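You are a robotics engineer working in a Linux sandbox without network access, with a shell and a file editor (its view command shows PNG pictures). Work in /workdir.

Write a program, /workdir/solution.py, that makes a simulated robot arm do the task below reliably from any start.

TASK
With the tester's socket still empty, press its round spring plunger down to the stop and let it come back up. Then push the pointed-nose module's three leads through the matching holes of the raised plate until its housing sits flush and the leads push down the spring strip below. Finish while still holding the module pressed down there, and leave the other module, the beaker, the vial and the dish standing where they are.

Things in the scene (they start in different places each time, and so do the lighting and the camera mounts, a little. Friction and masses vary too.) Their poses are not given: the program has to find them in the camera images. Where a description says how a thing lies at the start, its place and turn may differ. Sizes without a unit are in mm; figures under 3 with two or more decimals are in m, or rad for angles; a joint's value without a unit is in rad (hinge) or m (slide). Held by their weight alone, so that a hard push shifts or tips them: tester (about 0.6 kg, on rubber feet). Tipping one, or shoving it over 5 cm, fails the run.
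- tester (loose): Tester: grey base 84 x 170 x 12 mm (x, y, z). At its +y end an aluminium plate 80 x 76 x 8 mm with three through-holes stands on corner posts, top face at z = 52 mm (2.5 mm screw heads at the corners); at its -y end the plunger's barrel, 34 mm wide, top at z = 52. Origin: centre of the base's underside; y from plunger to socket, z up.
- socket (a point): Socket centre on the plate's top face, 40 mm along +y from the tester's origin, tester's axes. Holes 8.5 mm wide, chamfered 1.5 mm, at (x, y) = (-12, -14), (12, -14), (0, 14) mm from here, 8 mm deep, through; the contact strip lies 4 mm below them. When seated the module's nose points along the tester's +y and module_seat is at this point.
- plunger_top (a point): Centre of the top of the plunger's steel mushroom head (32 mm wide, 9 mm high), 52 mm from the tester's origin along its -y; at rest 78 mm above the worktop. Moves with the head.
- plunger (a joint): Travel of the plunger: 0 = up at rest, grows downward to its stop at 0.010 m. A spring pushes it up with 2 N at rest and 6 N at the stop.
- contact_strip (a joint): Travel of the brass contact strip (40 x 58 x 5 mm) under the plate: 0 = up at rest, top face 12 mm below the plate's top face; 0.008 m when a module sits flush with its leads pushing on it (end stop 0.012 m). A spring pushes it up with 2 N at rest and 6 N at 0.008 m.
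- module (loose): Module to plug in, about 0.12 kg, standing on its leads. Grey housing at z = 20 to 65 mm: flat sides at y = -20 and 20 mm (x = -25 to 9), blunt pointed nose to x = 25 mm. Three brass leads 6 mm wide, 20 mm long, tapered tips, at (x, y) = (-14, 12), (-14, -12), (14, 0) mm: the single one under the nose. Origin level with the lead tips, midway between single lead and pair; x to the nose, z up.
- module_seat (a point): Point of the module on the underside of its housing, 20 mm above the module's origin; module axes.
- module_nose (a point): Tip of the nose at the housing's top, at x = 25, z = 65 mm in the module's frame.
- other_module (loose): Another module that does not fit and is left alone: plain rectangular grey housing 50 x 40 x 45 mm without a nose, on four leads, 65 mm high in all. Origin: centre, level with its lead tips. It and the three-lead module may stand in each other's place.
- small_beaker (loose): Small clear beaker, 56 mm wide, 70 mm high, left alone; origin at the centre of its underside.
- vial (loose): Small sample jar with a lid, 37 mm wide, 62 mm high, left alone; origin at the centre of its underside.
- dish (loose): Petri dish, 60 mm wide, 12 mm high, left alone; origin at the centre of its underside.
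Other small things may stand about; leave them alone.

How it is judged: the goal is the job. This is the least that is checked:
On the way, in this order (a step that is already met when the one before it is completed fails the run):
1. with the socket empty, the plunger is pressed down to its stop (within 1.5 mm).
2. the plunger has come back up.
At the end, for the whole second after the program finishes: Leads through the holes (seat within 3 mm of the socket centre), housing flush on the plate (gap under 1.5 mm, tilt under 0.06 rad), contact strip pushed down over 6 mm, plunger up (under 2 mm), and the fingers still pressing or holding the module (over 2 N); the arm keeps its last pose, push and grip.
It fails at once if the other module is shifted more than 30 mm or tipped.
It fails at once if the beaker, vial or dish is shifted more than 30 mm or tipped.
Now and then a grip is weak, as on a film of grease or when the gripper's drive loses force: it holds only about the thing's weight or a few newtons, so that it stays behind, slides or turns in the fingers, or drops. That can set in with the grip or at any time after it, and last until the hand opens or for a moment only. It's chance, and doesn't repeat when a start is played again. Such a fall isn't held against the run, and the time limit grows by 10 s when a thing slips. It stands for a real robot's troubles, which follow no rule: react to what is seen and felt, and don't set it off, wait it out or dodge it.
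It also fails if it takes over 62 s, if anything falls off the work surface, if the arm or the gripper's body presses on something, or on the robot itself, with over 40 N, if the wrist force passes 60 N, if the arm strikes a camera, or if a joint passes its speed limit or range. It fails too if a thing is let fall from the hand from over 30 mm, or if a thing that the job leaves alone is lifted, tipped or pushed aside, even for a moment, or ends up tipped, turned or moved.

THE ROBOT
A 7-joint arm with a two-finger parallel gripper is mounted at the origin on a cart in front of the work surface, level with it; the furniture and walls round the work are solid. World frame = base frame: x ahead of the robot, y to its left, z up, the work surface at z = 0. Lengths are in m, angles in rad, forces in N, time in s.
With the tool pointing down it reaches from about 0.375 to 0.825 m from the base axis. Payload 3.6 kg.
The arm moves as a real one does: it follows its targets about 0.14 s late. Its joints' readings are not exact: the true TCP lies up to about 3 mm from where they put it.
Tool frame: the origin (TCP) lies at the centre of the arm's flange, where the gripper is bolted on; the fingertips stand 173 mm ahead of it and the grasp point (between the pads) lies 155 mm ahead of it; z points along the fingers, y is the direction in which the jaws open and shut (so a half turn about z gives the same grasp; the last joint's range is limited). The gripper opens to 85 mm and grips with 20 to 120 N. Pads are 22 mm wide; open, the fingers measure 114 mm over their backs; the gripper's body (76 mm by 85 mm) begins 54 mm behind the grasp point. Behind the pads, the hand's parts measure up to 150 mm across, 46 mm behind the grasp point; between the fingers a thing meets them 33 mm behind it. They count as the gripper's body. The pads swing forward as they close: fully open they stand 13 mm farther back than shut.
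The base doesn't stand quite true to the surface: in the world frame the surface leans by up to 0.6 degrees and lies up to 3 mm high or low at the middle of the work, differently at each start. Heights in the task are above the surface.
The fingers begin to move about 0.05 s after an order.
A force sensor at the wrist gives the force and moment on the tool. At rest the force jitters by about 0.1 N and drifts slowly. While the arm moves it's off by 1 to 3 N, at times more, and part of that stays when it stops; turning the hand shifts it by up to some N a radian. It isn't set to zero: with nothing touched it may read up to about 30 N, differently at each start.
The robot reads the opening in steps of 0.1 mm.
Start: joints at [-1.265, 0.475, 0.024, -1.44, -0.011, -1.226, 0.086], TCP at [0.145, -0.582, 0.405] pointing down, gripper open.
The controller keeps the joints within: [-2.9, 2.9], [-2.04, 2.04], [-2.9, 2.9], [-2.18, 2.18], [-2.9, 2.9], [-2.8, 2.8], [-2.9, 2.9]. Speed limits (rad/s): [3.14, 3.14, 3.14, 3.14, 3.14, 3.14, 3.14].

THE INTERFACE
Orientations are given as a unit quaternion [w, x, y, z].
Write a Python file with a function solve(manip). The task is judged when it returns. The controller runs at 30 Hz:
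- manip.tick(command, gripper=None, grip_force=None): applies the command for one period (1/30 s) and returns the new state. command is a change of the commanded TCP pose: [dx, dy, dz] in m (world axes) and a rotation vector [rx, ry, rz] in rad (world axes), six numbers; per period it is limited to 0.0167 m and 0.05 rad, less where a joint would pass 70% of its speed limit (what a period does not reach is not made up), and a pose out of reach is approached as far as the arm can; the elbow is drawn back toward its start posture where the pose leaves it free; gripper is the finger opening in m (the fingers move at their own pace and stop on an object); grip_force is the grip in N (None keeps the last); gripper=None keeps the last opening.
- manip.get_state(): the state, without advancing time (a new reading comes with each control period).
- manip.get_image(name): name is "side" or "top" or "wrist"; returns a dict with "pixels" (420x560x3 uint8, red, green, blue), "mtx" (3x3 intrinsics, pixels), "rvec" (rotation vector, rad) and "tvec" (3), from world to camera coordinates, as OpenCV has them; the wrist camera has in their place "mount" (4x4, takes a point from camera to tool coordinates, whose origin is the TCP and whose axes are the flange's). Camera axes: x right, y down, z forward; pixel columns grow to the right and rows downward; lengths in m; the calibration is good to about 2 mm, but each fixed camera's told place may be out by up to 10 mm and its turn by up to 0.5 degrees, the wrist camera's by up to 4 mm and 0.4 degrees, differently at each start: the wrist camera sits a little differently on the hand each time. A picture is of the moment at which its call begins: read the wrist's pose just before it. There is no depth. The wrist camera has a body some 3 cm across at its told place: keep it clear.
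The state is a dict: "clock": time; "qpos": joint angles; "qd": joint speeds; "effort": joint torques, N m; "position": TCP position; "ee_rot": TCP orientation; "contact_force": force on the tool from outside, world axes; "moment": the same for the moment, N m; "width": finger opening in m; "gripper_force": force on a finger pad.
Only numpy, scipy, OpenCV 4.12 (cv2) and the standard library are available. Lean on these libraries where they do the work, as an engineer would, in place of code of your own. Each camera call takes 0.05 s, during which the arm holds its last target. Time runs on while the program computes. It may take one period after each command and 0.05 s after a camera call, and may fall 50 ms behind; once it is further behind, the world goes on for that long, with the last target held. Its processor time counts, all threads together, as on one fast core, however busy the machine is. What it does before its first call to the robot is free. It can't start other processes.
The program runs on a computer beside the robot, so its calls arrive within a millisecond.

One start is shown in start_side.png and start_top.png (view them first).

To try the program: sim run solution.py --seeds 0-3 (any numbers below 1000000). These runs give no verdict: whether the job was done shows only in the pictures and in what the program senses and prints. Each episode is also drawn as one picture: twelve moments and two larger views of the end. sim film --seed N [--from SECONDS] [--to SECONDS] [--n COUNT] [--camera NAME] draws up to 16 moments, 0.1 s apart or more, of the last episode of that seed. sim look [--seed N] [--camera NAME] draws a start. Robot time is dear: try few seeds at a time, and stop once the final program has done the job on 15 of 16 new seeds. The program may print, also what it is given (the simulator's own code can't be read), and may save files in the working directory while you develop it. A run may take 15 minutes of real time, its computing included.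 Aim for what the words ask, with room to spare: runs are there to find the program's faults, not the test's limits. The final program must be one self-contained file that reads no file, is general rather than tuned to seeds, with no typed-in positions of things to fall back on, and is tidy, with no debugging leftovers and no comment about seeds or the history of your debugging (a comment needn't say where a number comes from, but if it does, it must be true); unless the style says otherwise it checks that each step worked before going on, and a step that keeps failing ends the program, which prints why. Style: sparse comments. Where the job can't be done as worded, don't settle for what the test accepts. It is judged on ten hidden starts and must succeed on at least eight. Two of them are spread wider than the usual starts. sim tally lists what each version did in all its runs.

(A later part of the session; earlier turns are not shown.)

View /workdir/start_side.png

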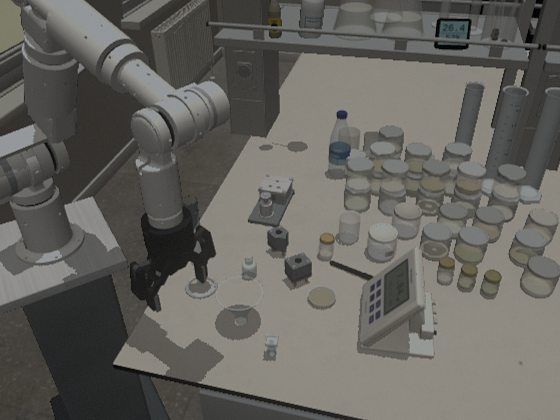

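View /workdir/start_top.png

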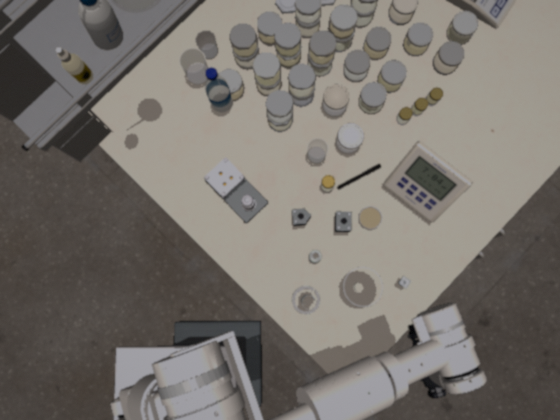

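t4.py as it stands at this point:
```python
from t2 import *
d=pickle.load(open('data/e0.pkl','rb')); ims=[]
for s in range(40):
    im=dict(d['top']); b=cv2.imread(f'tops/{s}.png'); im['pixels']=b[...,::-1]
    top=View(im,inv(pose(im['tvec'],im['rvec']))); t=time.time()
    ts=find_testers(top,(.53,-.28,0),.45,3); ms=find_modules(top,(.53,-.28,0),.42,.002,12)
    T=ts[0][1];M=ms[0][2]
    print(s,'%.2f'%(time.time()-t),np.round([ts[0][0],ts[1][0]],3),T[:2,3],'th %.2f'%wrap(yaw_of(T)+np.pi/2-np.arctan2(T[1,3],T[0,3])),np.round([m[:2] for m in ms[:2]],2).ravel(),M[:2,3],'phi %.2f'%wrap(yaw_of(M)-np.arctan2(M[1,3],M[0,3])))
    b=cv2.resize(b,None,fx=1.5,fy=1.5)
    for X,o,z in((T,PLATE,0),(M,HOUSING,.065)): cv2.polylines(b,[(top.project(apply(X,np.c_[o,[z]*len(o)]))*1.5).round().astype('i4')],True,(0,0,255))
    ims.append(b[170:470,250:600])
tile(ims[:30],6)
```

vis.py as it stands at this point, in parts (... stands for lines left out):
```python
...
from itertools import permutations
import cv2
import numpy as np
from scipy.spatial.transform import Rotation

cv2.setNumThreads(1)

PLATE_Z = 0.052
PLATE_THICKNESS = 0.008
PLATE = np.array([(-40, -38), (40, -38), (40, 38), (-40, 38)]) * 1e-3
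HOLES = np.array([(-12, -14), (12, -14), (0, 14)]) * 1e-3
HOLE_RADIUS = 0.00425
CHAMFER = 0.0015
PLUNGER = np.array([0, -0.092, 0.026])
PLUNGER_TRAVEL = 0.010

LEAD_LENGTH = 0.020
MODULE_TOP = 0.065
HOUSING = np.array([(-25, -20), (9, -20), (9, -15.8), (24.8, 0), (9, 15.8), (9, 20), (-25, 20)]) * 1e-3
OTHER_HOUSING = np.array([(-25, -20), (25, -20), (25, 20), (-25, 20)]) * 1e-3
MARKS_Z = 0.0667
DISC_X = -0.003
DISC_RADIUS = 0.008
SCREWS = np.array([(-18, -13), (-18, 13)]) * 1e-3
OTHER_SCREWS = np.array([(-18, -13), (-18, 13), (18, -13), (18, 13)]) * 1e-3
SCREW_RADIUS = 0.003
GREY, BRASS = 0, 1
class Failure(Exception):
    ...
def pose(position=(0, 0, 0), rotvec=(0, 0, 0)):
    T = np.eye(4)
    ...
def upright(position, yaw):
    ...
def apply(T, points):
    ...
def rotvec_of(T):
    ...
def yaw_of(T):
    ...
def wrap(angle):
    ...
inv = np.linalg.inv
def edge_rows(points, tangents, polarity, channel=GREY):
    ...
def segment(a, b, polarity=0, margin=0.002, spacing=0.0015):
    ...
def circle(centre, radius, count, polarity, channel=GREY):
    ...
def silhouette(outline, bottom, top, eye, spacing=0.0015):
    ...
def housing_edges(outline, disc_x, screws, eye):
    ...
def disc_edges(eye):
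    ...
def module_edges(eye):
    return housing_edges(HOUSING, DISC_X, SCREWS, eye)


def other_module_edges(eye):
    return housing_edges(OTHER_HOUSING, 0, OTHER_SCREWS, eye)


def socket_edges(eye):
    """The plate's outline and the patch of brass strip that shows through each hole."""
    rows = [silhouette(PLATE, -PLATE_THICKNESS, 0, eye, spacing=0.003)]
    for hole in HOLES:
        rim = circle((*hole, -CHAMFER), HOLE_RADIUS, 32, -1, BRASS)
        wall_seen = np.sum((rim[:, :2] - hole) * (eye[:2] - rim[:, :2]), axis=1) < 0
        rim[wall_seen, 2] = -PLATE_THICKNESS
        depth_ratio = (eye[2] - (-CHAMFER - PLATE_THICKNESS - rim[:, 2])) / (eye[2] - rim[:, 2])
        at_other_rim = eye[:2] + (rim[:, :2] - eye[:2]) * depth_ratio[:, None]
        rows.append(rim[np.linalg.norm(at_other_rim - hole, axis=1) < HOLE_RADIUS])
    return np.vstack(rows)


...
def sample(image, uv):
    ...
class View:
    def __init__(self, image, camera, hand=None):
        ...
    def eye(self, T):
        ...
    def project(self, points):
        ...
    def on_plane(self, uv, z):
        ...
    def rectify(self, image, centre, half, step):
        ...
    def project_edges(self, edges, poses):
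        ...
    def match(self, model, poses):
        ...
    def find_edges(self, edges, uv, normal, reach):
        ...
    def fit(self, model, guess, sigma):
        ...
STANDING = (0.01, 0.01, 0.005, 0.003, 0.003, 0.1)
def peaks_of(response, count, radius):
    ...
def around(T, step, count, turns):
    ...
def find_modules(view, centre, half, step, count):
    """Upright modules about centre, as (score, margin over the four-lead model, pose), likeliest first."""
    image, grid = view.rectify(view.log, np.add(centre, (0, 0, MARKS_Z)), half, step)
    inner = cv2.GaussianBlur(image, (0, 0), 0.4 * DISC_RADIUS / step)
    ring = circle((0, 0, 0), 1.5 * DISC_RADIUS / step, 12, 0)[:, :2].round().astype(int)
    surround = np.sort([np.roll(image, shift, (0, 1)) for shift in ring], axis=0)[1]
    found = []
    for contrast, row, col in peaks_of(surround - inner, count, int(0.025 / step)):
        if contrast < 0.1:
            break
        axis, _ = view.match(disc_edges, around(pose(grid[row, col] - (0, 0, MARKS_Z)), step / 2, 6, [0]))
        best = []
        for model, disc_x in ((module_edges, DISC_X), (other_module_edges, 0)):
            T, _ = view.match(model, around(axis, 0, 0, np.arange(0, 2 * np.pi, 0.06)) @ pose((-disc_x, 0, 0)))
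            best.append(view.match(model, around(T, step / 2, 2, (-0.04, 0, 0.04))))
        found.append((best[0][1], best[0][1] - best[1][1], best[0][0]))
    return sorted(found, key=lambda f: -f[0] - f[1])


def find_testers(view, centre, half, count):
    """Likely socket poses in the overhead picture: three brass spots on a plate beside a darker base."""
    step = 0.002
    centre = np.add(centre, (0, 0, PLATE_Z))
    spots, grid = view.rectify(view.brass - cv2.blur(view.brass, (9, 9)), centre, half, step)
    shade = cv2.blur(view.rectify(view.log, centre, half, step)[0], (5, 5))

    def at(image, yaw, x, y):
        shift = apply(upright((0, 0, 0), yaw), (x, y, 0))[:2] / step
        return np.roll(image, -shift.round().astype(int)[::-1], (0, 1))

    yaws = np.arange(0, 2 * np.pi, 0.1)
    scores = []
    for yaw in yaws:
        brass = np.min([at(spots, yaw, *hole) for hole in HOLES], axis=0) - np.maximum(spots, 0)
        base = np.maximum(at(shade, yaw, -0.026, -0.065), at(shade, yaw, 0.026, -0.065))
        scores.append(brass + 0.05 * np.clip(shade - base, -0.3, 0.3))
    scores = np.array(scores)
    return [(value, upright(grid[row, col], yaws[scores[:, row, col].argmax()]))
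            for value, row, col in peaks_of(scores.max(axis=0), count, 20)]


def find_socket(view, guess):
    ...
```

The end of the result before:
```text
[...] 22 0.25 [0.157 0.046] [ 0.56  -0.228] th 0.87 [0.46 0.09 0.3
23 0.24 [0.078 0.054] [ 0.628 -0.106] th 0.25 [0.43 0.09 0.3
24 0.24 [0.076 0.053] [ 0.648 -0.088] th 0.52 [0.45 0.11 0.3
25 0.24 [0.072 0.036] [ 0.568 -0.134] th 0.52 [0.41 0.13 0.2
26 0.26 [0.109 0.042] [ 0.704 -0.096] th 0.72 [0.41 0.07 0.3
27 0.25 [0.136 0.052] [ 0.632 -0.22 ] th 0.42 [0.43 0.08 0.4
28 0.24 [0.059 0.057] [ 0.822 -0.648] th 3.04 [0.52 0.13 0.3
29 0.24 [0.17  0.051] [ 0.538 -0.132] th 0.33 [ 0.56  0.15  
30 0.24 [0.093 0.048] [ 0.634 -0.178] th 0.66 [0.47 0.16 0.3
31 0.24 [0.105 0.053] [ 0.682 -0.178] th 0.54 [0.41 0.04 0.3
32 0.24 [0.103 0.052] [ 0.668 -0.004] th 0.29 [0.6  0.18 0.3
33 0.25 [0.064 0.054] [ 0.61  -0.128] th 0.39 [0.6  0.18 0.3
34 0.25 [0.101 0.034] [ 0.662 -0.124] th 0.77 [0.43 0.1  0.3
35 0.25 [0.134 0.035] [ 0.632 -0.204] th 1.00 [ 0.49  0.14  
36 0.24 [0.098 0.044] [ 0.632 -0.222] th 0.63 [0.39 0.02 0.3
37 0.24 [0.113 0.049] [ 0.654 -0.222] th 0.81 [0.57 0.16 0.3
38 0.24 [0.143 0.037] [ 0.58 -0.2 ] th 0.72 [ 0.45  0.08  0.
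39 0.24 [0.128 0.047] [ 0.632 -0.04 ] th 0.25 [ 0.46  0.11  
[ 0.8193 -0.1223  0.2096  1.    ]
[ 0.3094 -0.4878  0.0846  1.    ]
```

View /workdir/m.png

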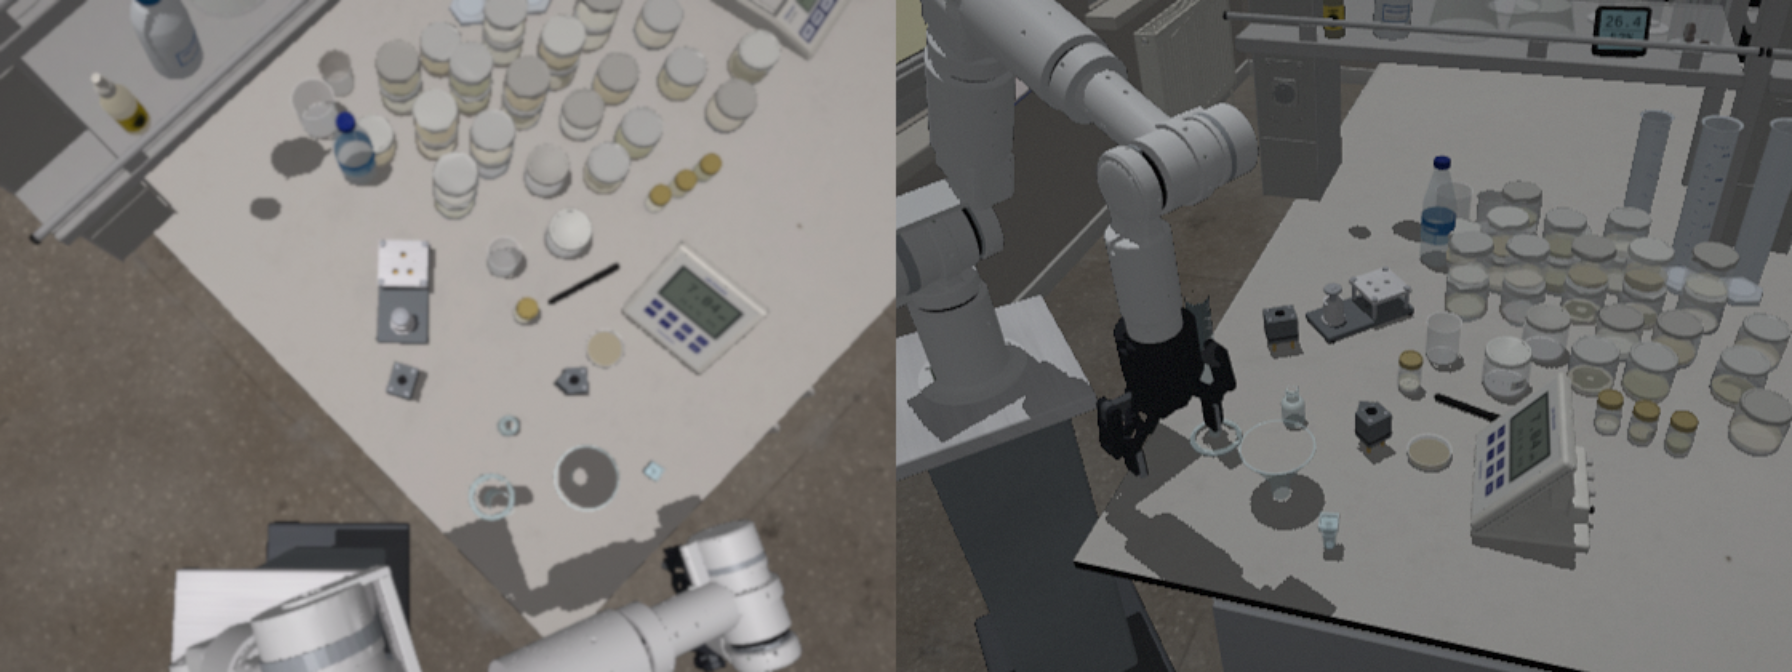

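```bash
cd /workdir; python3 - <<'E'
s=open('vis.py').read()
s=s.replace('''    return [(value, upright(grid[row, col], yaws[scores[:, row, col].argmax()]))
            for value, row, col in peaks_of(scores.max(axis=0), count, 20)]
''','''    found = []
    for value, row, col in peaks_of(scores.max(axis=0), count, 20):
        T = upright(grid[row, col], yaws[scores[:, row, col].argmax()])
        T, outline = view.match(tester_edges, around(T, step, 2, np.arange(-0.12, 0.13, 0.03)))
        found.append((10 * value + 2 * outline, T))
    return sorted(found, key=lambda f: -f[0])
''')
s=s.replace('''def socket_edges''','''def tester_edges(eye):
    return np.vstack([silhouette(PLATE, -PLATE_THICKNESS, 0, eye, spacing=0.004),
                      silhouette(BASE_END, -PLATE_Z, BASE_Z - PLATE_Z, eye, spacing=0.004)])


def socket_edges''')
s=s.replace("HOLES = np","BASE_Z = 0.012\nBASE_END = np.array([(-42, -125), (42, -125), (42, -38), (-42, -38)]) * 1e-3\nHOLES = np",1)
open('vis.py','w').write(s)
E
sed -i 's/,\.45,3)/,.45,10)/' t4.py; python3 t4.py | cut -c1-50 | paste - -
cat > ctl.py <<'E'


# ---------------------------------------------------------------- arm

RATE = 30
FINGERTIP = 0.173
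GRASP_POINT = 0.155
OPEN = 0.085
FLIP = pose(rotvec=(np.pi, 0, 0))


def hand_at(position, yaw):
    """The hand pointing down, with its x axis (the camera's side) along yaw."""
    return upright(position, yaw) @ FLIP


def raised(T, dz):
    return pose((0, 0, dz)) @ T


def at_height(T, z):
    return raised(T, z - T[2, 3])


def bearing(T):
    return np.arctan2(T[1, 3], T[0, 3])


def twist(T):
    """How far the last joint is wound from its middle with the hand at T."""
    return abs(wrap(yaw_of(T) - bearing(T)))


class Arm:
    def __init__(self, manip):
        self.manip = manip
        self.state = manip.get_state()
        self.target = self.hand
        self.yaw = yaw_of(self.target)
        self.camera_shift = np.eye(4)

    @property
    def hand(self):
        turn = Rotation.from_quat(self.state["ee_rot"], scalar_first=True)
        return pose(self.state["position"], turn.as_rotvec())

    def step(self, target, **gripper):
        command = np.r_[target[:3, 3] - self.target[:3, 3], rotvec_of(target @ inv(self.target))]
        self.state = self.manip.tick(command, **gripper)
        self.yaw += wrap(yaw_of(target) - self.yaw)
        self.target = target
        LOG.append((target, self.state))  # DBG

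    def wait(self, seconds):
        for _ in range(round(seconds * RATE)):
            self.step(self.target)

    def set_fingers(self, width, force=None):
        self.step(self.target, gripper=width, grip_force=force)

    def await_fingers(self):
        self.wait(0.15)
        for _ in range(RATE):
            width = self.state["width"]
            self.wait(0.1)
            if abs(self.state["width"] - width) < 0.0002:
                break

    def move(self, goal, speed=0.3):
        for _ in self.moving(goal, speed):
            pass

    def moving(self, goal, speed):
        """Moves straight to goal, turning the way the last joint allows; yields after each period."""
        start = self.target
        turn = wrap(yaw_of(goal) - self.yaw)
        wound = self.yaw + turn - bearing(goal)
        if abs(turn) > 0.5 and abs(wound) > np.pi:
            turn -= 2 * np.pi * np.sign(wound)
        tilt = rotvec_of(inv(upright((0, 0, 0), turn) @ start) @ goal)
        shift = goal[:3, 3] - start[:3, 3]
        length = np.linalg.norm(shift)
        seconds = max(1.57 * length / speed, 2.5 * np.sqrt(length), 1.2 * abs(turn), 2.5 * np.linalg.norm(tilt), 0.2)
        for u in (1 - np.cos(np.linspace(0, np.pi, int(seconds * RATE) + 2)[1:])) / 2:
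            T = upright((0, 0, 0), u * turn) @ start @ pose(rotvec=u * tilt)
            T[:3, 3] = start[:3, 3] + u * shift
            self.step(T)
            yield

    def settle(self, tolerance=0.001):
        """Waits for the hand to reach its target, and makes up any motion the controller dropped."""
        goal = self.target
        for _ in range(3):
            calm = 0
            for _ in range(int(1.6 * RATE)):
                self.step(goal)
                error = inv(goal) @ self.hand
                close = np.linalg.norm(error[:3, 3]) < tolerance and np.linalg.norm(rotvec_of(error)) < 10 * tolerance
                calm = calm + 1 if close else 0
                if calm == 4:
                    return
            dbg("resync", error[:3, 3], rotvec_of(error), self.state["qpos"])  # DBG
            self.target = self.hand
            self.move(goal)
        raise Failure("the arm cannot reach the pose it needs")

    def resting_force(self):
        forces = []
        for _ in range(5):
            self.step(self.target)
            forces.append(self.state["contact_force"])
        return np.mean(forces, axis=0)

    def push_down(self, force, floor, zero, speed=0.015):
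        """Lowers the hand, yielding to side loads, until it rests on something with the given force.

        Returns False if the hand gets down to the height floor instead.
        """
        heights, load = [], np.zeros(3)
        for _ in range(6 * RATE):
            load += 0.5 * (self.state["contact_force"] - zero - load)
            side = np.sign(load[:2]) * np.maximum(np.abs(load[:2]) - 1.5, 0)
            velocity = np.r_[np.clip(0.0008 * side, -0.005, 0.005), max(0.001 * (load[2] - force), -speed)]
            self.step(pose(velocity / RATE) @ self.target)
            z = self.state["position"][2]
            heights = heights + [z] if abs(load[2] - force) < 0.2 * force else []
            if len(heights) >= 10 and abs(heights[-10] - z) < 0.0002:
                return True
            if z < floor:
                return False
        return load[2] > 0.7 * force

    def look(self):
        self.state = self.manip.get_state()
        hand = self.hand
        image = self.manip.get_image("wrist")
        IMS.append((self.state, image, self.camera_shift))  # DBG
        return View(image, hand @ self.camera_shift @ image["mount"], hand)

    def look_overhead(self):
        image = self.manip.get_image("top")
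        TOPS.append(image)  # DBG
        return View(image, inv(pose(image["tvec"], image["rvec"])))

    def centre_camera(self, view):
        """Corrects the wrist camera's sideways place from where it sees the tips of the open pads."""
        y, z = self.state["width"] / 2, FINGERTIP - 0.013
        pads = np.vstack([segment((0.005, y, z), (-0.008, y, z), -1, 0, 0.001),
                          segment((-0.008, -y, z), (0.005, -y, z), -1, 0, 0.001)])
        shifts = [view.hand @ pose((0, dy, dz))
                  for dy in np.arange(-0.006, 0.006, 0.0004) for dz in np.arange(-0.006, 0.006, 0.001)]
        T, score = view.match(lambda eye: pads, shifts)
        T, support = view.fit(lambda eye: pads, T, (1e-4, 0.002, 0.003, 1e-4, 1e-4, 1e-4))
        dbg("pads", (inv(view.hand) @ T)[:3, 3], score, support)  # DBG
        if support > 0.6:
            self.camera_shift = pose((0, -(inv(view.hand) @ T)[1, 3], 0))


# ---------------------------------------------------------------- task

LOOK_Z = 0.31
CARRY_CLEARANCE = 0.095
GRIP_AT = (-0.0045, 0, 0.047)
GRIP_WIDTH = 0.040
APPROACH_WIDTH = 0.053
GRIP_FORCE = 80
PLUNGER_FORCE = 12
SEAT_FORCE = 15
HELD = (0.004, 0.003, 0.004, 0.008, 0.05, 0.015)


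class Slipped(Exception):
    pass


def reachable(T):
    return 0.3 < np.hypot(*T[:2, 3]) < 0.85


def grip_options():
    """The hand's two poses in the module's frame: camera on the side of the nose, or of the back."""
    return [raised(hand_at(GRIP_AT, yaw), GRASP_POINT) for yaw in (0, np.pi)]


def differs(a, b):
    change = inv(a) @ b
    slide = apply(change, GRIP_AT) - GRIP_AT
    return np.linalg.norm(slide) > 0.002 or np.linalg.norm(rotvec_of(change)) > 0.05


class Job:
    def __init__(self, manip):
        self.arm = Arm(manip)
        self.socket = None
        self.module = None
        self.held = None

    @property
    def seated(self):
        """The module's pose when it sits flush in the socket."""
        return self.socket @ upright((0, 0, -LEAD_LENGTH), np.pi / 2)

    def run(self):
        view = self.arm.look_overhead()
        centre = view.on_plane(view.K[:2, 2], 0)
        testers = [T for _, T in find_testers(view, centre, 0.45, 10) if reachable(T)]
        modules = self.modules_from_above(view)
        self.arm.wait(1.0)
        self.arm.target = self.arm.hand
        self.locate_tester(testers[:3])
        self.press_plunger()
        self.locate_module(modules)
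        for _ in range(6):
            try:
                self.grasp()
                self.plug_in()
                return
            except Slipped as slip:
                print(f"{slip}; taking hold again")
                self.recover()
        raise Failure("the module keeps slipping")

    def modules_from_above(self, view):
        found = find_modules(view, view.on_plane(view.K[:2, 2], 0), 0.42, 0.002, 12)
        return [T for score, _, T in found if score > 0.25 and reachable(T)][:3]

    def travel(self, goal):
        arm = self.arm
        if arm.target[2, 3] < LOOK_Z - 0.01:
            arm.move(at_height(arm.target, LOOK_Z))
        arm.move(goal, 0.4)
        arm.settle(0.004)

    # ------------------------------------------------------------ plunger

    def above_plunger(self, socket):
        return hand_at(apply(socket, PLUNGER) + (0, 0, FINGERTIP), yaw_of(socket) + np.pi / 2)

    def locate_tester(self, guesses):
        arm = self.arm
        for guess in guesses:
            self.travel(at_height(self.above_plunger(guess), LOOK_Z + 0.02))
            arm.centre_camera(arm.look())
            self.socket = find_socket(arm.look(), guess)
            if self.socket is not None:
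                dbg("socket", self.socket[:3, 3], yaw_of(self.socket), guess[:3, 3])  # DBG
                return
        raise Failure("cannot find the tester")

    def feel_plunger(self, top):
        """Lowers the shut fingers until they touch; returns the hand's height then, or None."""
        arm = self.arm
        while arm.state["position"][2] > top[2, 3] - 0.012:
            arm.step(raised(arm.target, -0.012 / RATE))
            if arm.state["gripper_force"] > 0.4:
                return arm.state["position"][2]
        return None

    def press_plunger(self):
        arm = self.arm
        arm.set_fingers(0, 40)
        for _ in range(3):
            top = self.above_plunger(self.socket)
            arm.move(raised(top, 0.012))
            arm.await_fingers()
            arm.settle(0.0015)
            zero = arm.resting_force()
            rest = self.feel_plunger(top)
            if rest is not None:
                stopped = arm.push_down(PLUNGER_FORCE, rest - PLUNGER_TRAVEL - 0.005, zero)
                travel = rest - arm.state["position"][2]
                released = arm.state["position"][2]
                while arm.target[2, 3] < rest + 0.004:
                    arm.step(raised(arm.target, 0.015 / RATE))
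                    if arm.state["gripper_force"] > 0.3:
                        released = arm.state["position"][2]
                dbg("plunger", stopped, rest - top[2, 3], travel, rest - released)  # DBG
                if stopped and travel > PLUNGER_TRAVEL - 0.0015 and released > rest - 0.002:
                    return
            arm.move(at_height(arm.target, LOOK_Z))
            arm.settle(0.002)
            self.update_socket(arm.look())
        raise Failure("the plunger does not go down to its stop and come back up")

    def update_socket(self, view):
        socket = find_socket(view, self.socket)
        if socket is not None:
            self.socket = socket
        return socket is not None

    # ------------------------------------------------------------ module

    def grip_for(self, module):
        """The grip that keeps the last joint clear of its limits, both at the module and at the socket."""
        ahead, behind = (max(twist(module @ grip), twist(self.seated @ grip)) for grip in grip_options())
        return grip_options()[int(ahead > 2.8 and behind < ahead)]

    def see_module(self, guess, half):
        view = self.arm.look()
        for score, margin, T in find_modules(view, guess[:3, 3], half, 0.001, 3):
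            T, support = view.fit(module_edges, T, STANDING)
            dbg("module", score, margin, support, T[:3, 3], yaw_of(T))  # DBG
            if margin > 0.08 and support > 0.55:
                return T
        return None

    def locate_module(self, guesses):
        arm = self.arm
        arm.set_fingers(OPEN)
        for guess in guesses:
            self.travel(at_height(guess @ self.grip_for(guess), LOOK_Z) @ pose((-0.02, 0, 0)))
            self.module = self.see_module(guess, 0.05)
            if self.module is not None:
                return
        raise Failure("cannot find the three-lead module standing upright")

    def grasp(self):
        arm = self.arm
        grip = self.grip_for(self.module)
        arm.set_fingers(APPROACH_WIDTH)
        if arm.target[2, 3] > (self.module @ grip)[2, 3] + 0.04:
            arm.move(raised(self.module @ grip, 0.065))
            arm.settle(0.0015)
            seen = self.see_module(self.module, 0.03)
            if seen is not None:
                self.module = seen
            self.module = upright(self.module[:3, 3], yaw_of(self.module))
            arm.move(raised(self.module @ grip, 0.05))
            self.descend(self.module @ grip)
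        else:
            arm.move(self.module @ grip)
        arm.settle(0.0015)
        arm.set_fingers(0, GRIP_FORCE)
        arm.await_fingers()
        self.held = inv(arm.hand) @ self.module
        self.track()
        self.module = arm.hand @ self.held

    def descend(self, goal):
        arm = self.arm
        zero = arm.resting_force()
        for _ in arm.moving(goal, 0.07):
            if arm.state["contact_force"][2] - zero[2] > 6:
                arm.move(raised(arm.target, 0.06))
                raise Failure("something is in the way of the fingers")

    def track(self, view=None):
        """Updates the module's pose in the hand; returns whether it has moved there."""
        arm = self.arm
        view = view or arm.look()
        if abs(arm.state["width"] - GRIP_WIDTH) > 0.004:
            self.held = None
            raise Slipped("the module is not between the fingers")
        T, support = view.fit(module_edges, view.hand @ self.held, HELD)
        if support < 0.55:
            pivot = view.hand @ self.held @ pose(GRIP_AT)
            slides = np.array([pivot @ pose((x, 0, z)) for x in np.arange(-0.009, 0.01, 0.0015)
                               for z in np.arange(-0.03, 0.021, 0.002)])
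            turns = np.array([pose(rotvec=(0, a, 0)) @ inv(pose(GRIP_AT)) for a in np.arange(-0.4, 0.41, 0.1)])
            T, support = view.fit(module_edges, view.match(module_edges, slides[:, None] @ turns)[0], HELD)
            dbg("searched")  # DBG
        dbg("track", support, (inv(view.hand) @ T)[:3, 3], rotvec_of(inv(T) @ view.hand @ self.held), arm.state["width"], arm.state["gripper_force"])  # DBG
        if support < 0.4:
            self.held = None
            raise Slipped("the module is out of sight")
        before, self.held = self.held, inv(view.hand) @ T
        return differs(before, self.held)

    def hand_for(self, module):
        return module @ inv(self.held)

    def in_socket(self, module):
        offset = (inv(self.seated) @ module)[:3, 3]
        return np.hypot(*offset[:2]) < 0.005 and offset[2] < LEAD_LENGTH - 0.006

    def lift(self):
        arm = self.arm
        arm.move(raised(arm.target, 0.012))
        arm.wait(0.2)
        if self.track():
            arm.move(self.hand_for(self.module))
            arm.wait(0.3)
            raise Slipped("the module slid as it was lifted")
        arm.move(self.hand_for(at_height(self.module, CARRY_CLEARANCE)))
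        self.track()

    def carry(self):
        """Brings the module to where the camera sees both it and the holes."""
        arm = self.arm
        back = -0.04 * self.hand_for(self.seated)[:3, 0]
        station = at_height(pose(back * (1, 1, 0)) @ self.seated, CARRY_CLEARANCE)
        for _ in range(5):
            for i, _ in enumerate(arm.moving(self.hand_for(station), 0.3)):
                if i % 10 == 9 and self.track():
                    break
            else:
                return
            arm.move(self.hand_for(at_height(arm.target @ self.held, CARRY_CLEARANCE)))
        raise Failure("the module keeps sliding in the fingers")

    def align(self):
        arm = self.arm
        for _ in range(3):
            self.carry()
            arm.settle(0.0015)
            view = arm.look()
            self.track(view)
            if self.update_socket(view):
                dbg("socket", self.socket[:3, 3], yaw_of(self.socket), view.sup)  # DBG
                break
        else:
            raise Failure("cannot see the socket's holes")
        arm.move(self.hand_for(raised(self.seated, LEAD_LENGTH + 0.012)))
        for _ in range(3):
            self.track()
            arm.move(self.hand_for(raised(self.seated, LEAD_LENGTH + 0.004)))
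            arm.settle(0.0008)
            if not self.track():
                break

    def plug_in(self):
        arm = self.arm
        entered = self.in_socket(self.module)
        if not entered:
            self.lift()
        for _ in range(3):
            if not entered:
                self.align()
            zero = arm.resting_force()
            stopped = arm.push_down(SEAT_FORCE, self.hand_for(self.seated)[2, 3] - 0.004, zero)
            if self.track():
                raise Slipped("the module slid as it was pressed")
            offset = inv(self.seated) @ arm.hand @ self.held
            dbg("seat", stopped, offset[:3, 3], rotvec_of(offset), arm.state["contact_force"] - zero)  # DBG
            self.zero = zero  # DBG
            if stopped and abs(offset[2, 3]) < 0.003 and self.in_socket(arm.hand @ self.held):
                return
            entered = False
            arm.move(self.hand_for(at_height(arm.hand @ self.held, CARRY_CLEARANCE)), 0.1)
        raise Failure("the leads do not go through the holes")

    def recover(self):
        arm = self.arm
        last = self.module if self.held is None else arm.hand @ self.held
        arm.set_fingers(APPROACH_WIDTH)
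        arm.await_fingers()
        arm.move(raised(arm.target, max(last[2, 3] + 0.27 - arm.target[2, 3], 0)), 0.15)
        arm.settle(0.002)
        self.module = self.see_module(last, 0.04)
        if self.module is None:
            raise Failure("lost")


def solve(manip):
    job = Job(manip)
    try:
        job.run()
        print("module seated and held down")
    except Failure as failure:
        print(f"stopped: {failure}")
    finish(job)  # DBG
E
cat > dbg.py <<'E'


import pickle, time
LOG, IMS, TOPS = [], [], []
np.set_printoptions(precision=4, suppress=True, linewidth=200)
def dbg(*a):
    print("%.1f" % (LOG[-1][1]["clock"] if LOG else 0), *[("%.4f" % x if isinstance(x, float) else x) for x in a])
def finish(job):
    arm = job.arm
    if hasattr(job, "zero"):
        f = []
        for i in range(4):
            arm.wait(.25); f.append(arm.state["contact_force"] - job.zero)
        dbg("hold", np.round(f, 1).tolist())
    arm.look()
    name = "data/run_%d.pkl" % (time.time() * 1000 % 1e8)
    pickle.dump(dict(log=LOG, ims=IMS, tops=TOPS), open(name, "wb")); print(name)
E
cat vis.py ctl.py dbg.py > dev.py; sim run dev.py --seeds 0-1
```

```text
0 0.33 [2.247 0.653] [ 0.65 -0.2 ] th 0.29 [0.51 0	1 0.29 [2.219 0.697] [ 0.6874 -0.1554] th 0.95 [0.
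2 0.28 [2.023 0.792] [ 0.686 -0.13 ] th 0.26 [0.49	3 0.29 [2.379 0.806] [ 0.6211 -0.0914] th 0.62 [0.
4 0.30 [2.154 0.782] [ 0.692 -0.04 ] th 0.14 [0.44	5 0.30 [2.074 0.798] [ 0.6827 -0.1696] th 0.43 [ 0
6 0.30 [1.776 0.605] [ 0.6914 -0.1295] th 0.44 [ 0	7 0.30 [2.597 0.706] [ 0.6076 -0.052 ] th 0.27 [0.
8 0.29 [2.477 0.827] [ 0.566 -0.09 ] th 0.79 [0.4 	9 0.30 [1.981 0.692] [ 0.6157 -0.0449] th 0.66 [ 0
10 0.29 [2.288 0.667] [ 0.658  -0.2217] th 0.44 [0	11 0.29 [2.099 0.688] [ 0.584 -0.252] th 0.43 [ 0.
12 0.29 [2.381 0.988] [ 0.6596 -0.1257] th 0.29 [ 	13 0.30 [2.104 0.603] [ 0.6819 -0.1994] th 0.48 [0
14 0.29 [2.219 0.804] [ 0.6101 -0.0178] th 0.69 [0	15 0.29 [2.187 0.609] [ 0.642 -0.18 ] th 0.29 [0.3
16 0.29 [2.17  0.675] [ 0.7279 -0.1054] th 0.40 [0	17 0.30 [1.909 0.725] [ 0.712 -0.12 ] th 0.45 [0.4
18 0.30 [2.209 0.718] [ 0.608 -0.15 ] th 0.29 [ 0.	19 0.31 [2.1   0.682] [ 0.69  -0.084] th 0.17 [ 0.
20 0.30 [1.878 0.776] [ 0.5969 -0.0486] th 0.50 [0	21 0.30 [1.918 0.634] [ 0.658 -0.186] th 0.29 [0.4
22 0.30 [2.57  0.695] [ 0.5635 -0.2261] th 0.87 [0	23 0.30 [1.757 0.761] [ 0.63   -0.1058] th 0.19 [0
24 0.30 [1.606 0.751] [ 0.648 -0.088] th 0.52 [0.4	25 0.30 [1.572 0.662] [ 0.5694 -0.1315] th 0.48 [0
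26 0.30 [2.064 0.667] [ 0.7073 -0.0938] th 0.69 [0	27 0.30 [2.295 1.008] [ 0.6338 -0.2178] th 0.54 [0
28 0.34 [1.524 0.861] [ 0.666 -0.16 ] th 0.25 [0.5	29 0.35 [2.665 0.682] [ 0.5418 -0.1297] th 0.41 [ 
30 0.34 [1.697 0.644] [ 0.6351 -0.1754] th 0.69 [0	31 0.33 [2.11  0.769] [ 0.6839 -0.1774] th 0.60 [0
32 0.30 [1.994 0.697] [ 0.6718 -0.0029] th 0.23 [0	33 0.30 [1.615 0.789] [ 0.6136 -0.1253] th 0.39 [0
34 0.30 [2.016 0.684] [ 0.6637 -0.1229] th 0.71 [0	35 0.29 [2.369 0.545] [ 0.632 -0.204] th 1.03 [ 0.
36 0.29 [1.857 0.756] [ 0.632 -0.222] th 0.63 [0.3	37 0.29 [2.119 0.682] [ 0.654 -0.222] th 0.84 [0.5
38 0.30 [2.382 0.722] [ 0.5781 -0.2008] th 0.81 [ 	39 0.30 [2.19 0.68] [ 0.634  -0.0396] th 0.31 [ 0.
seed 0: ran (28.89 s, 0.38 s of it while the program computed)
  peaks (forces smoothed over 0.04 s; joint_speed as a share of its limit): {'wrist_N': 28.82, 'joint_speed': 0.49}
  printed:
    4.7 pads [ 0.      0.0007 -0.0038] 0.2228 0.7692
    4.7 socket [ 0.6401 -0.2004  0.0546] -1.5793 [ 0.6501 -0.2011  0.052 ]
    7.3 resync [-0.0011  0.0005 -0.0038] [-0.004   0.0071  0.0013] [-0.3192  0.5677  0.069  -1.6725 -0.0502 -0.8953 -0.2198]
    11.8 plunger True 0.0002 0.0100 -0.0003
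    14.8 module 0.7388 0.4769 0.9595 [ 0.4517 -0.4734 -0.0005] 1.6454
    15.7 module 0.7812 0.4162 0.9730 [ 0.4521 -0.4735 -0.0008] 1.6476
    17.8 track 0.8108 [0.0035 0.0006 0.2017] [ 0.0014 -0.0124 -0.0004] 0.0391 80.1187
    18.3 track 0.8243 [0.0034 0.0006 0.2018] [ 0.0003 -0.0011 -0.0007] 0.0391 80.2903
    19.1 track 0.8243 [0.0035 0.0007 0.2017] [ 0.0004  0.002  -0.0011] 0.0391 80.2992
    19.5 track 0.8176 [0.0034 0.0006 0.2017] [-0.0004 -0.0014 -0.0006] 0.0391 80.2897
    19.9 track 0.8378 [0.0034 0.0006 0.2018] [-0.0004  0.0002  0.0034] 0.0391 80.2767
    20.3 track 0.8176 [0.0033 0.0006 0.2016] [-0.0003 -0.0025  0.0001] 0.0391 80.2778
    20.7 track 0.8041 [0.0032 0.0006 0.2017] [-0.0003 -0.0003  0.0007] 0.0391 80.2958
    21.0 track 0.8176 [0.0032 0.0006 0.2017] [ 0.0007  0.0004 -0.0015] 0.0391 80.3473
    21.4 track 0.7500 [0.0031 0.0007 0.2019] [-0.0002  0.0008  0.0005] 0.0391 80.3533
    22.0 track 0.7770 [0.0031 0.0007 0.2018] [ 0.0002 -0.0008  0.0008] 0.0391 80.3590
    22.0 socket [ 0.6403 -0.2011  0.0551] -1.5783 0.9312
    22.6 track 0.8176 [0.0031 0.0006 0.2017] [-0.0011 -0.0011  0.001 ] 0.0391 80.3628
    23.2 track 0.7838 [0.0032 0.0006 0.2017] [-0.0005  0.0007 -0.0003] 0.0391 80.3738
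    26.4 track 0.7703 [0.0031 0.0006 0.2018] [-0.      0.0005 -0.001 ] 0.0391 82.2550
    26.4 seat True [-0.     -0.0003 -0.0014] [-0.0005 -0.0014  0.0023] [ 0.5451 -0.8557 13.8048]
    module seated and held down
    27.5 hold [[0.5, -0.6, 14.4], [0.7, -0.9, 14.5], [0.6, -0.8, 14.5], [0.7, -0.8, 14.3]]
    data/run_17882623.pkl
seed 1: ran (24.68 s, 0.35 s of it while the program computed)
  peaks (forces smoothed over 0.04 s; joint_speed as a share of its limit): {'wrist_N': 21.42, 'joint_speed': 0.17}
  printed:
    4.0 pads [-0.     -0.0035 -0.0042] 0.1282 0.5769
    4.0 socket [ 0.6518 -0.183   0.0492] -0.8329 [ 0.6477 -0.1714  0.052 ]
    9.1 plunger True 0.0015 0.0101 0.0003
    10.9 module 0.6920 0.3671 0.9527 [ 0.5108 -0.3674 -0.0029] 0.8238
    11.8 module 0.7343 0.3801 0.9189 [ 0.5108 -0.3679 -0.003 ] 0.8215
    13.9 track 0.8108 [ 0.0032 -0.0028  0.2024] [ 0.006  -0.022   0.0033] 0.0391 80.0078
    14.4 track 0.8311 [ 0.0031 -0.0028  0.2024] [ 0.0016 -0.0029 -0.004 ] 0.0391 80.3609
    15.3 track 0.8784 [ 0.003  -0.0027  0.2023] [ 0.     -0.0014  0.0015] 0.0391 80.3608
    15.7 track 0.8581 [ 0.003  -0.0028  0.2025] [-0.      0.0011 -0.0019] 0.0391 80.3578
    16.0 track 0.8446 [ 0.0031 -0.0027  0.2028] [-0.0003  0.0046  0.0011] 0.0391 80.2929
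    16.4 track 0.8514 [ 0.003  -0.0028  0.2025] [-0.0001 -0.0056  0.0002] 0.0391 80.2924
    17.0 track 0.8446 [ 0.0031 -0.0028  0.2023] [0.0003 0.0015 0.0004] 0.0391 80.3132
    17.0 socket [ 0.652  -0.1836  0.0497] -0.8323 0.8115
    17.6 track 0.7838 [ 0.0031 -0.0027  0.2027] [-0.      0.0034  0.0003] 0.0391 80.3252
    18.7 track 0.8514 [ 0.003  -0.0028  0.2022] [ 0.0004 -0.0061 -0.0006] 0.0391 80.3239
    22.2 track 0.8108 [ 0.003  -0.0027  0.2024] [-0.0003  0.0028 -0.0001] 0.0391 82.1701
    22.2 seat True [ 0.0002 -0.0011 -0.0013] [-0.0059  0.004   0.002 ] [ 0.5612 -0.1724 13.6089]
    module seated and held down
    23.3 hold [[0.6, -0.1, 13.6], [0.6, -0.1, 13.5], [0.8, 0.0, 13.5], [0.7, -0.2, 13.8]]
    data/run_17873859.pkl
seed 0 drawn, picture: /workdir/pics/film_5_0.png
seed 1 drawn, picture: /workdir/pics/film_5_1.png
2 run
```

View /workdir/pics/film_5_1.png

```bash
cd /workdir; cat > lg.py <<'E'
import sys,pickle,numpy as np
np.set_printoptions(precision=1,suppress=True,linewidth=200)
d=pickle.load(open(sys.argv[1],'rb')); a,b,k=float(sys.argv[2]),float(sys.argv[3]),int(sys.argv[4])
L=[x for x in d['log'] if a<=x[1]['clock']<=b]; f0=L[0][1]['contact_force']
for T,s in L[::k]: print('%.2f'%s['clock'],T[:3,3]*1e3,(s['position']-T[:3,3])*1e3,s['contact_force']-f0,'%.4f %.1f'%(s['width'],s['gripper_force']))
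E
python3 lg.py data/run_17882623.pkl 0 2 3; python3 lg.py data/run_17882623.pkl 8 12 3;python3 lg.py data/run_17882623.pkl 23.2 27 3
```

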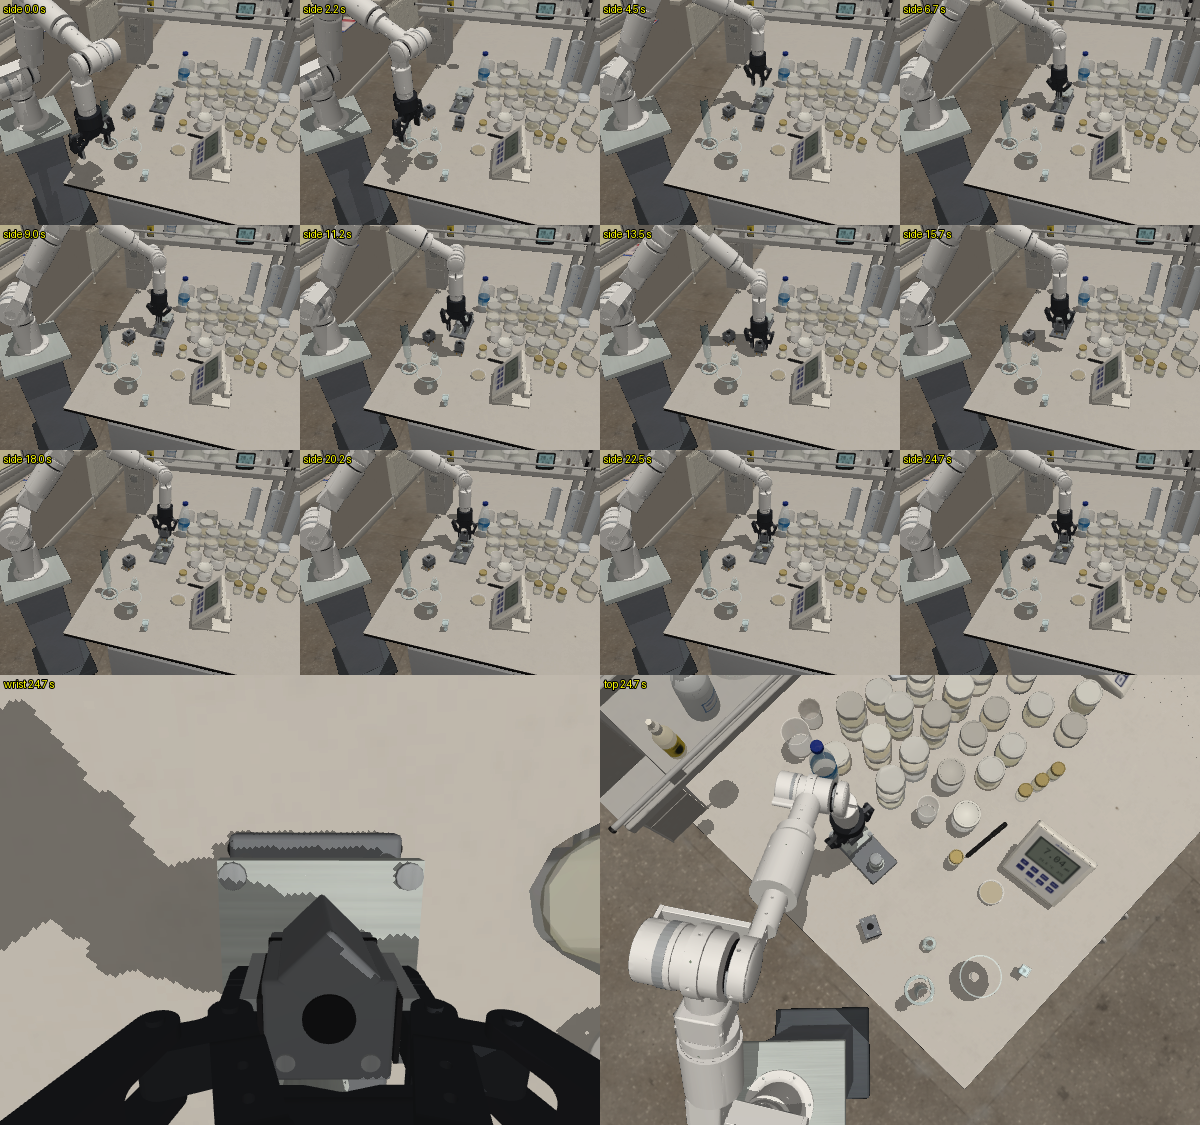

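```text
0.46 [ 146.6 -581.6  400.9] [-0.  0. -0.] [0. 0. 0.] 0.0855 0.0
0.56 [ 146.6 -581.6  400.9] [ 0.  0. -0.] [-0.3  0.1 -0.1] 0.0855 0.0
0.66 [ 146.6 -581.6  400.9] [ 0.  0. -0.] [-0.2  0.2 -0.1] 0.0855 0.0
0.76 [ 146.6 -581.6  400.9] [ 0.  0. -0.] [-0.1  0.3 -0. ] 0.0855 0.0
0.86 [ 146.6 -581.6  400.9] [ 0.  0. -0.] [-0.  -0.1 -0. ] 0.0855 0.0
0.96 [ 146.6 -581.6  400.9] [ 0.  0. -0.] [-0.2  0.2  0.2] 0.0855 0.0
1.06 [ 146.6 -581.6  400.9] [ 0.  0. -0.] [-0.2  0.1 -0.2] 0.0855 0.0
1.16 [ 146.6 -581.6  400.9] [ 0.  0. -0.] [-0.1 -0.1 -0.2] 0.0855 0.0
1.26 [ 146.6 -581.6  400.9] [ 0.  0. -0.] [ 0.1  0.2 -0.1] 0.0855 0.0
1.36 [ 146.6 -581.6  400.9] [ 0.  0. -0.] [-0.1  0.1 -0.2] 0.0855 0.0
1.46 [ 146.8 -581.4  400.8] [-0.2 -0.2  0. ] [-0.1  0.1 -0.4] 0.0855 0.0
1.56 [ 150.2 -578.3  400.2] [-3.6 -3.3  0.6] [-0.2  0.1 -0.3] 0.0855 0.0
1.66 [ 157.6 -571.4  398.9] [-11.   -9.2   1.7] [-0.7 -0.3 -0. ] 0.0855 0.0
1.76 [ 168.8 -561.   397. ] [-16.9 -13.8   3.7] [-1.2  0.2 -0.8] 0.0855 0.0
1.86 [ 183.6 -547.3  394.4] [-20.1 -17.7   5.4] [-0.1 -0.9 -0.4] 0.0855 0.0
1.96 [ 201.8 -530.4  391.3] [-23.8 -21.6   7. ] [-0.  -0.8 -0.3] 0.0855 0.0
8.03 [ 548.1 -199.7  263.6] [-0.2  0.   1.5] [0. 0. 0.] 0.0000 0.0
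8.12 [ 548.1 -199.7  262.4] [-0.1  0.   1.7] [-0.2  0.2  0.2] 0.0000 0.0
8.22 [ 548.1 -199.7  261.2] [ 0.1 -0.   1.8] [-0.2  0.   0.5] 0.0000 0.0
8.32 [ 548.1 -199.7  260. ] [ 0.3 -0.1  2. ] [-0.2 -0.6  0.4] 0.0000 0.0
8.43 [ 548.1 -199.7  258.8] [ 0.6 -0.2  2.1] [-0.2 -0.2  0.3] 0.0000 0.0
8.53 [ 548.1 -199.7  257.6] [ 0.8 -0.2  2.3] [-0.3  0.2  0.1] 0.0000 0.0
8.62 [ 548.1 -199.7  256.4] [ 0.9 -0.3  2.4] [ 0.1 -0.5  0.1] 0.0000 0.0
8.72 [ 548.1 -199.7  255.2] [ 0.6 -0.2  2.1] [0.2 0.  0.3] 0.0000 0.0
8.82 [ 548.1 -199.7  254. ] [ 0.4 -0.1  1.9] [-0.2  0.1 -0.2] 0.0000 0.0
8.93 [ 548.1 -199.7  252.8] [ 0.2 -0.1  1.8] [-0.3 -0.1  0.5] 0.0000 0.0
9.03 [ 548.1 -199.7  251.7] [ 0.2 -0.   1.8] [-0.5  0.   2.3] 0.0000 0.9
9.12 [ 548.1 -199.7  250.7] [ 0.1 -0.   1.7] [-0.3  0.2  2.8] 0.0000 1.1
9.22 [ 548.1 -199.7  249.7] [ 0.1 -0.   1.6] [-0.4 -0.1  2.7] 0.0000 1.4
9.32 [ 548.1 -199.7  248.8] [ 0.1 -0.   1.5] [0.  0.3 3.4] 0.0000 1.6
9.43 [ 548.1 -199.7  247.9] [ 0.1 -0.   1.4] [0.  0.3 3.9] 0.0000 1.7
9.53 [ 548.1 -199.7  247.1] [ 0.1 -0.   1.3] [0.2 0.2 3.8] 0.0000 1.9
9.62 [ 548.1 -199.7  246.3] [ 0.1 -0.   1.2] [0.4 0.3 4.6] 0.0000 2.1
9.72 [ 548.1 -199.7  245.6] [ 0.1 -0.   1.2] [-0.2  0.2  4.4] 0.0000 2.3
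9.82 [ 548.1 -199.7  244.8] [ 0.1 -0.   1.1] [0.3 0.1 4.9] 0.0000 2.4
9.93 [ 548.1 -199.7  244.1] [ 0.1 -0.   1.1] [0.3 0.3 5.3] 0.0000 2.6
10.03 [ 548.1 -199.7  243.5] [ 0.1 -0.   1. ] [-0.1  0.5  5.1] 0.0000 2.7
10.12 [ 548.1 -199.7  242.8] [ 0.1 -0.   1.1] [-0.1  0.9  8.5] 0.0000 4.3
10.22 [ 548.1 -199.7  242.5] [0.1 0.  1.3] [-0.5  1.3 12.6] 0.0000 6.1
10.32 [ 548.1 -199.7  242.5] [0.1 0.  1.2] [-0.9  1.6 14.8] 0.0000 7.2
10.43 [ 548.1 -199.7  242.7] [0. 0. 1.] [-0.3  1.2 14.7] 0.0000 7.2
10.53 [ 548.1 -199.7  243. ] [-0.   0.1  0.8] [ 0.2  1.  13.7] 0.0000 6.7
10.62 [ 548.1 -199.7  243.2] [-0.1  0.1  0.6] [ 0.1  1.  13.3] 0.0000 6.5
10.72 [ 548.1 -199.7  243.3] [-0.1  0.1  0.5] [-0.   0.7 12.6] 0.0000 6.2
10.82 [ 548.1 -199.7  243.4] [-0.2  0.1  0.4] [ 0.1  0.7 12.2] 0.0000 6.0
10.93 [ 548.1 -199.7  244.9] [-0.2  0.1 -1.1] [ 0.1  0.9 11.7] 0.0000 5.7
11.03 [ 548.1 -199.7  246.4] [-0.2  0.1 -2.6] [ 0.   0.9 11.5] 0.0000 5.5
11.12 [ 548.1 -199.7  247.9] [-0.2  0.1 -4. ] [ 2.2 -0.3  8.2] 0.0000 4.0
11.22 [ 548.1 -199.7  249.4] [-0.1  0.1 -5.1] [ 3.7 -0.8  5.8] 0.0000 2.7
11.32 [ 548.1 -199.7  250.9] [ 0.   0.1 -6.1] [ 3.9 -1.2  5.2] 0.0000 2.6
11.43 [ 548.1 -199.7  252.4] [ 0.1  0.  -6.3] [ 5.1 -1.8  4.2] 0.0000 2.4
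11.53 [ 548.1 -199.7  253.9] [-0.   0.1 -5.9] [ 4.  -1.3  3.7] -0.0000 2.0
11.62 [ 548.1 -199.7  255.4] [-0.4  0.1 -5.2] [ 2.8 -1.   3.6] -0.0000 1.5
11.72 [ 548.1 -199.7  256.9] [-0.6  0.1 -4.3] [ 2.2 -0.9  2.6] -0.0000 1.1
11.82 [ 548.1 -199.7  257.9] [-1.   0.2 -3.3] [-0.4 -0.1  0.3] 0.0000 0.0
11.93 [ 548.1 -199.7  261.4] [-1.3  0.3 -5.2] [-0.1 -0.3  0.1] 0.0108 0.0
23.21 [ 633.9 -200.7  260.7] [ 0.2 -0.1 -0.5] [0. 0. 0.] 0.0391 80.4
23.36 [ 633.9 -200.7  260.7] [ 0.1 -0.1 -1.6] [ 0.2 -0.1  0.2] 0.0391 80.4
23.46 [ 633.9 -200.7  260.2] [ 0.1 -0.  -1.8] [ 0.1 -0.2  0.4] 0.0391 80.4
23.56 [ 633.9 -200.7  258.7] [ 0.  -0.  -0.6] [ 0.3 -0.1  0.3] 0.0391 80.4
23.66 [ 633.9 -200.7  257.2] [ 0.  -0.   0.5] [-0.1 -0.3  0. ] 0.0391 80.4
23.76 [ 633.9 -200.7  255.7] [-0.  -0.   1.2] [ 0.2 -0.2  0.2] 0.0391 80.4
23.86 [ 633.9 -200.7  254.3] [-0.  -0.   1.6] [ 0.2 -0.2 -0. ] 0.0391 80.4
23.96 [ 633.9 -200.7  252.8] [-0.1  0.   2.2] [ 0.6 -0.  -0. ] 0.0391 80.4
24.06 [ 633.9 -200.7  251.3] [-0.1  0.   2.7] [ 0.1 -0.2 -0.4] 0.0391 80.4
24.16 [ 633.9 -200.7  249.8] [-0.1 -0.   3.3] [-0.  -0.2  0.6] 0.0391 80.4
24.26 [ 633.9 -200.7  248.3] [-0.2 -0.1  3.9] [-0.3 -0.5  0.5] 0.0391 80.4
24.36 [ 633.9 -200.7  246.9] [-0.3 -0.3  4.5] [-1.5 -0.4  1.3] 0.0391 80.3
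24.46 [ 633.9 -200.7  245.5] [-0.3 -0.5  3.9] [-1.4 -0.7  1. ] 0.0391 80.4
24.56 [ 633.9 -200.7  244.1] [-0.2 -0.6  3.1] [-0.7 -0.1  0.9] 0.0391 80.4
24.66 [ 633.9 -200.7  242.7] [-0.1 -0.4  2.6] [-0.7  0.   0.7] 0.0391 80.4
24.76 [ 633.9 -200.7  241.2] [-0.1 -0.3  2.2] [-1.1 -0.4  0.4] 0.0391 80.4
24.86 [ 633.9 -200.7  239.8] [-0.  -0.2  2.3] [-0.6 -0.3  2.8] 0.0391 80.4
24.96 [ 633.9 -200.7  238.6] [-0.  -0.2  2.1] [-1.2 -0.2  3.3] 0.0391 80.5
25.06 [ 633.9 -200.7  237.4] [-0.  -0.2  2. ] [-0.7 -0.6  4. ] 0.0391 80.5
25.16 [ 633.9 -200.7  236.3] [ 0.  -0.2  1.9] [-0.9 -0.8  4.6] 0.0391 80.6
25.26 [ 633.9 -200.7  235.2] [ 0.  -0.2  1.8] [-0.8 -0.7  4.9] 0.0391 80.6
25.36 [ 633.9 -200.7  234.2] [ 0.  -0.2  1.7] [-0.9 -0.4  5.4] 0.0391 80.7
25.46 [ 633.9 -200.7  233.3] [ 0.1 -0.2  2.1] [-2.6  0.5 12.5] 0.0391 81.8
25.56 [ 633.8 -200.7  233.1] [ 0.2 -0.1  2.2] [-4.   1.  17.9] 0.0391 82.5
25.66 [ 633.6 -200.7  233.3] [0.5 0.  1.9] [-4.9  1.3 22.8] 0.0391 83.1
25.76 [ 633.3 -200.7  234.1] [0.8 0.1 1. ] [-5.3  1.6 26.9] 0.0391 83.6
25.86 [ 633.  -200.7  235.3] [ 1.2  0.2 -0.2] [-5.9  2.4 30.7] 0.0391 84.1
25.96 [ 632.7 -200.7  236.6] [ 1.4  0.2 -1.5] [-3.   0.5 23.7] 0.0391 83.8
26.06 [ 632.6 -200.7  237.5] [ 1.4  0.2 -2.2] [ 0.  -0.9 17.2] 0.0391 82.8
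26.16 [ 632.6 -200.7  237.7] [ 1.4  0.1 -2.3] [ 0.7 -1.3 13.7] 0.0391 82.4
26.26 [ 632.6 -200.7  237.6] [ 1.3 -0.1 -2.2] [ 0.8 -0.6 13.6] 0.0391 82.3
26.36 [ 632.6 -200.7  237.5] [ 1.3 -0.1 -2.1] [ 0.7 -0.8 13.8] 0.0391 82.3
26.51 [ 632.6 -200.7  237.4] [ 1.3 -0.1 -2. ] [ 0.7 -0.8 14.4] 0.0391 82.2
26.61 [ 632.6 -200.7  237.4] [ 1.3 -0.  -2. ] [ 0.9 -1.  14.6] 0.0391 82.2
26.71 [ 632.6 -200.7  237.4] [ 1.3 -0.  -2. ] [ 0.8 -0.9 14.3] 0.0391 82.2
26.81 [ 632.6 -200.7  237.4] [ 1.3 -0.  -2. ] [ 0.7 -1.  14.5] 0.0391 82.2
26.91 [ 632.6 -200.7  237.4] [ 1.3 -0.  -2. ] [ 0.7 -0.7 14.4] 0.0391 82.2
```

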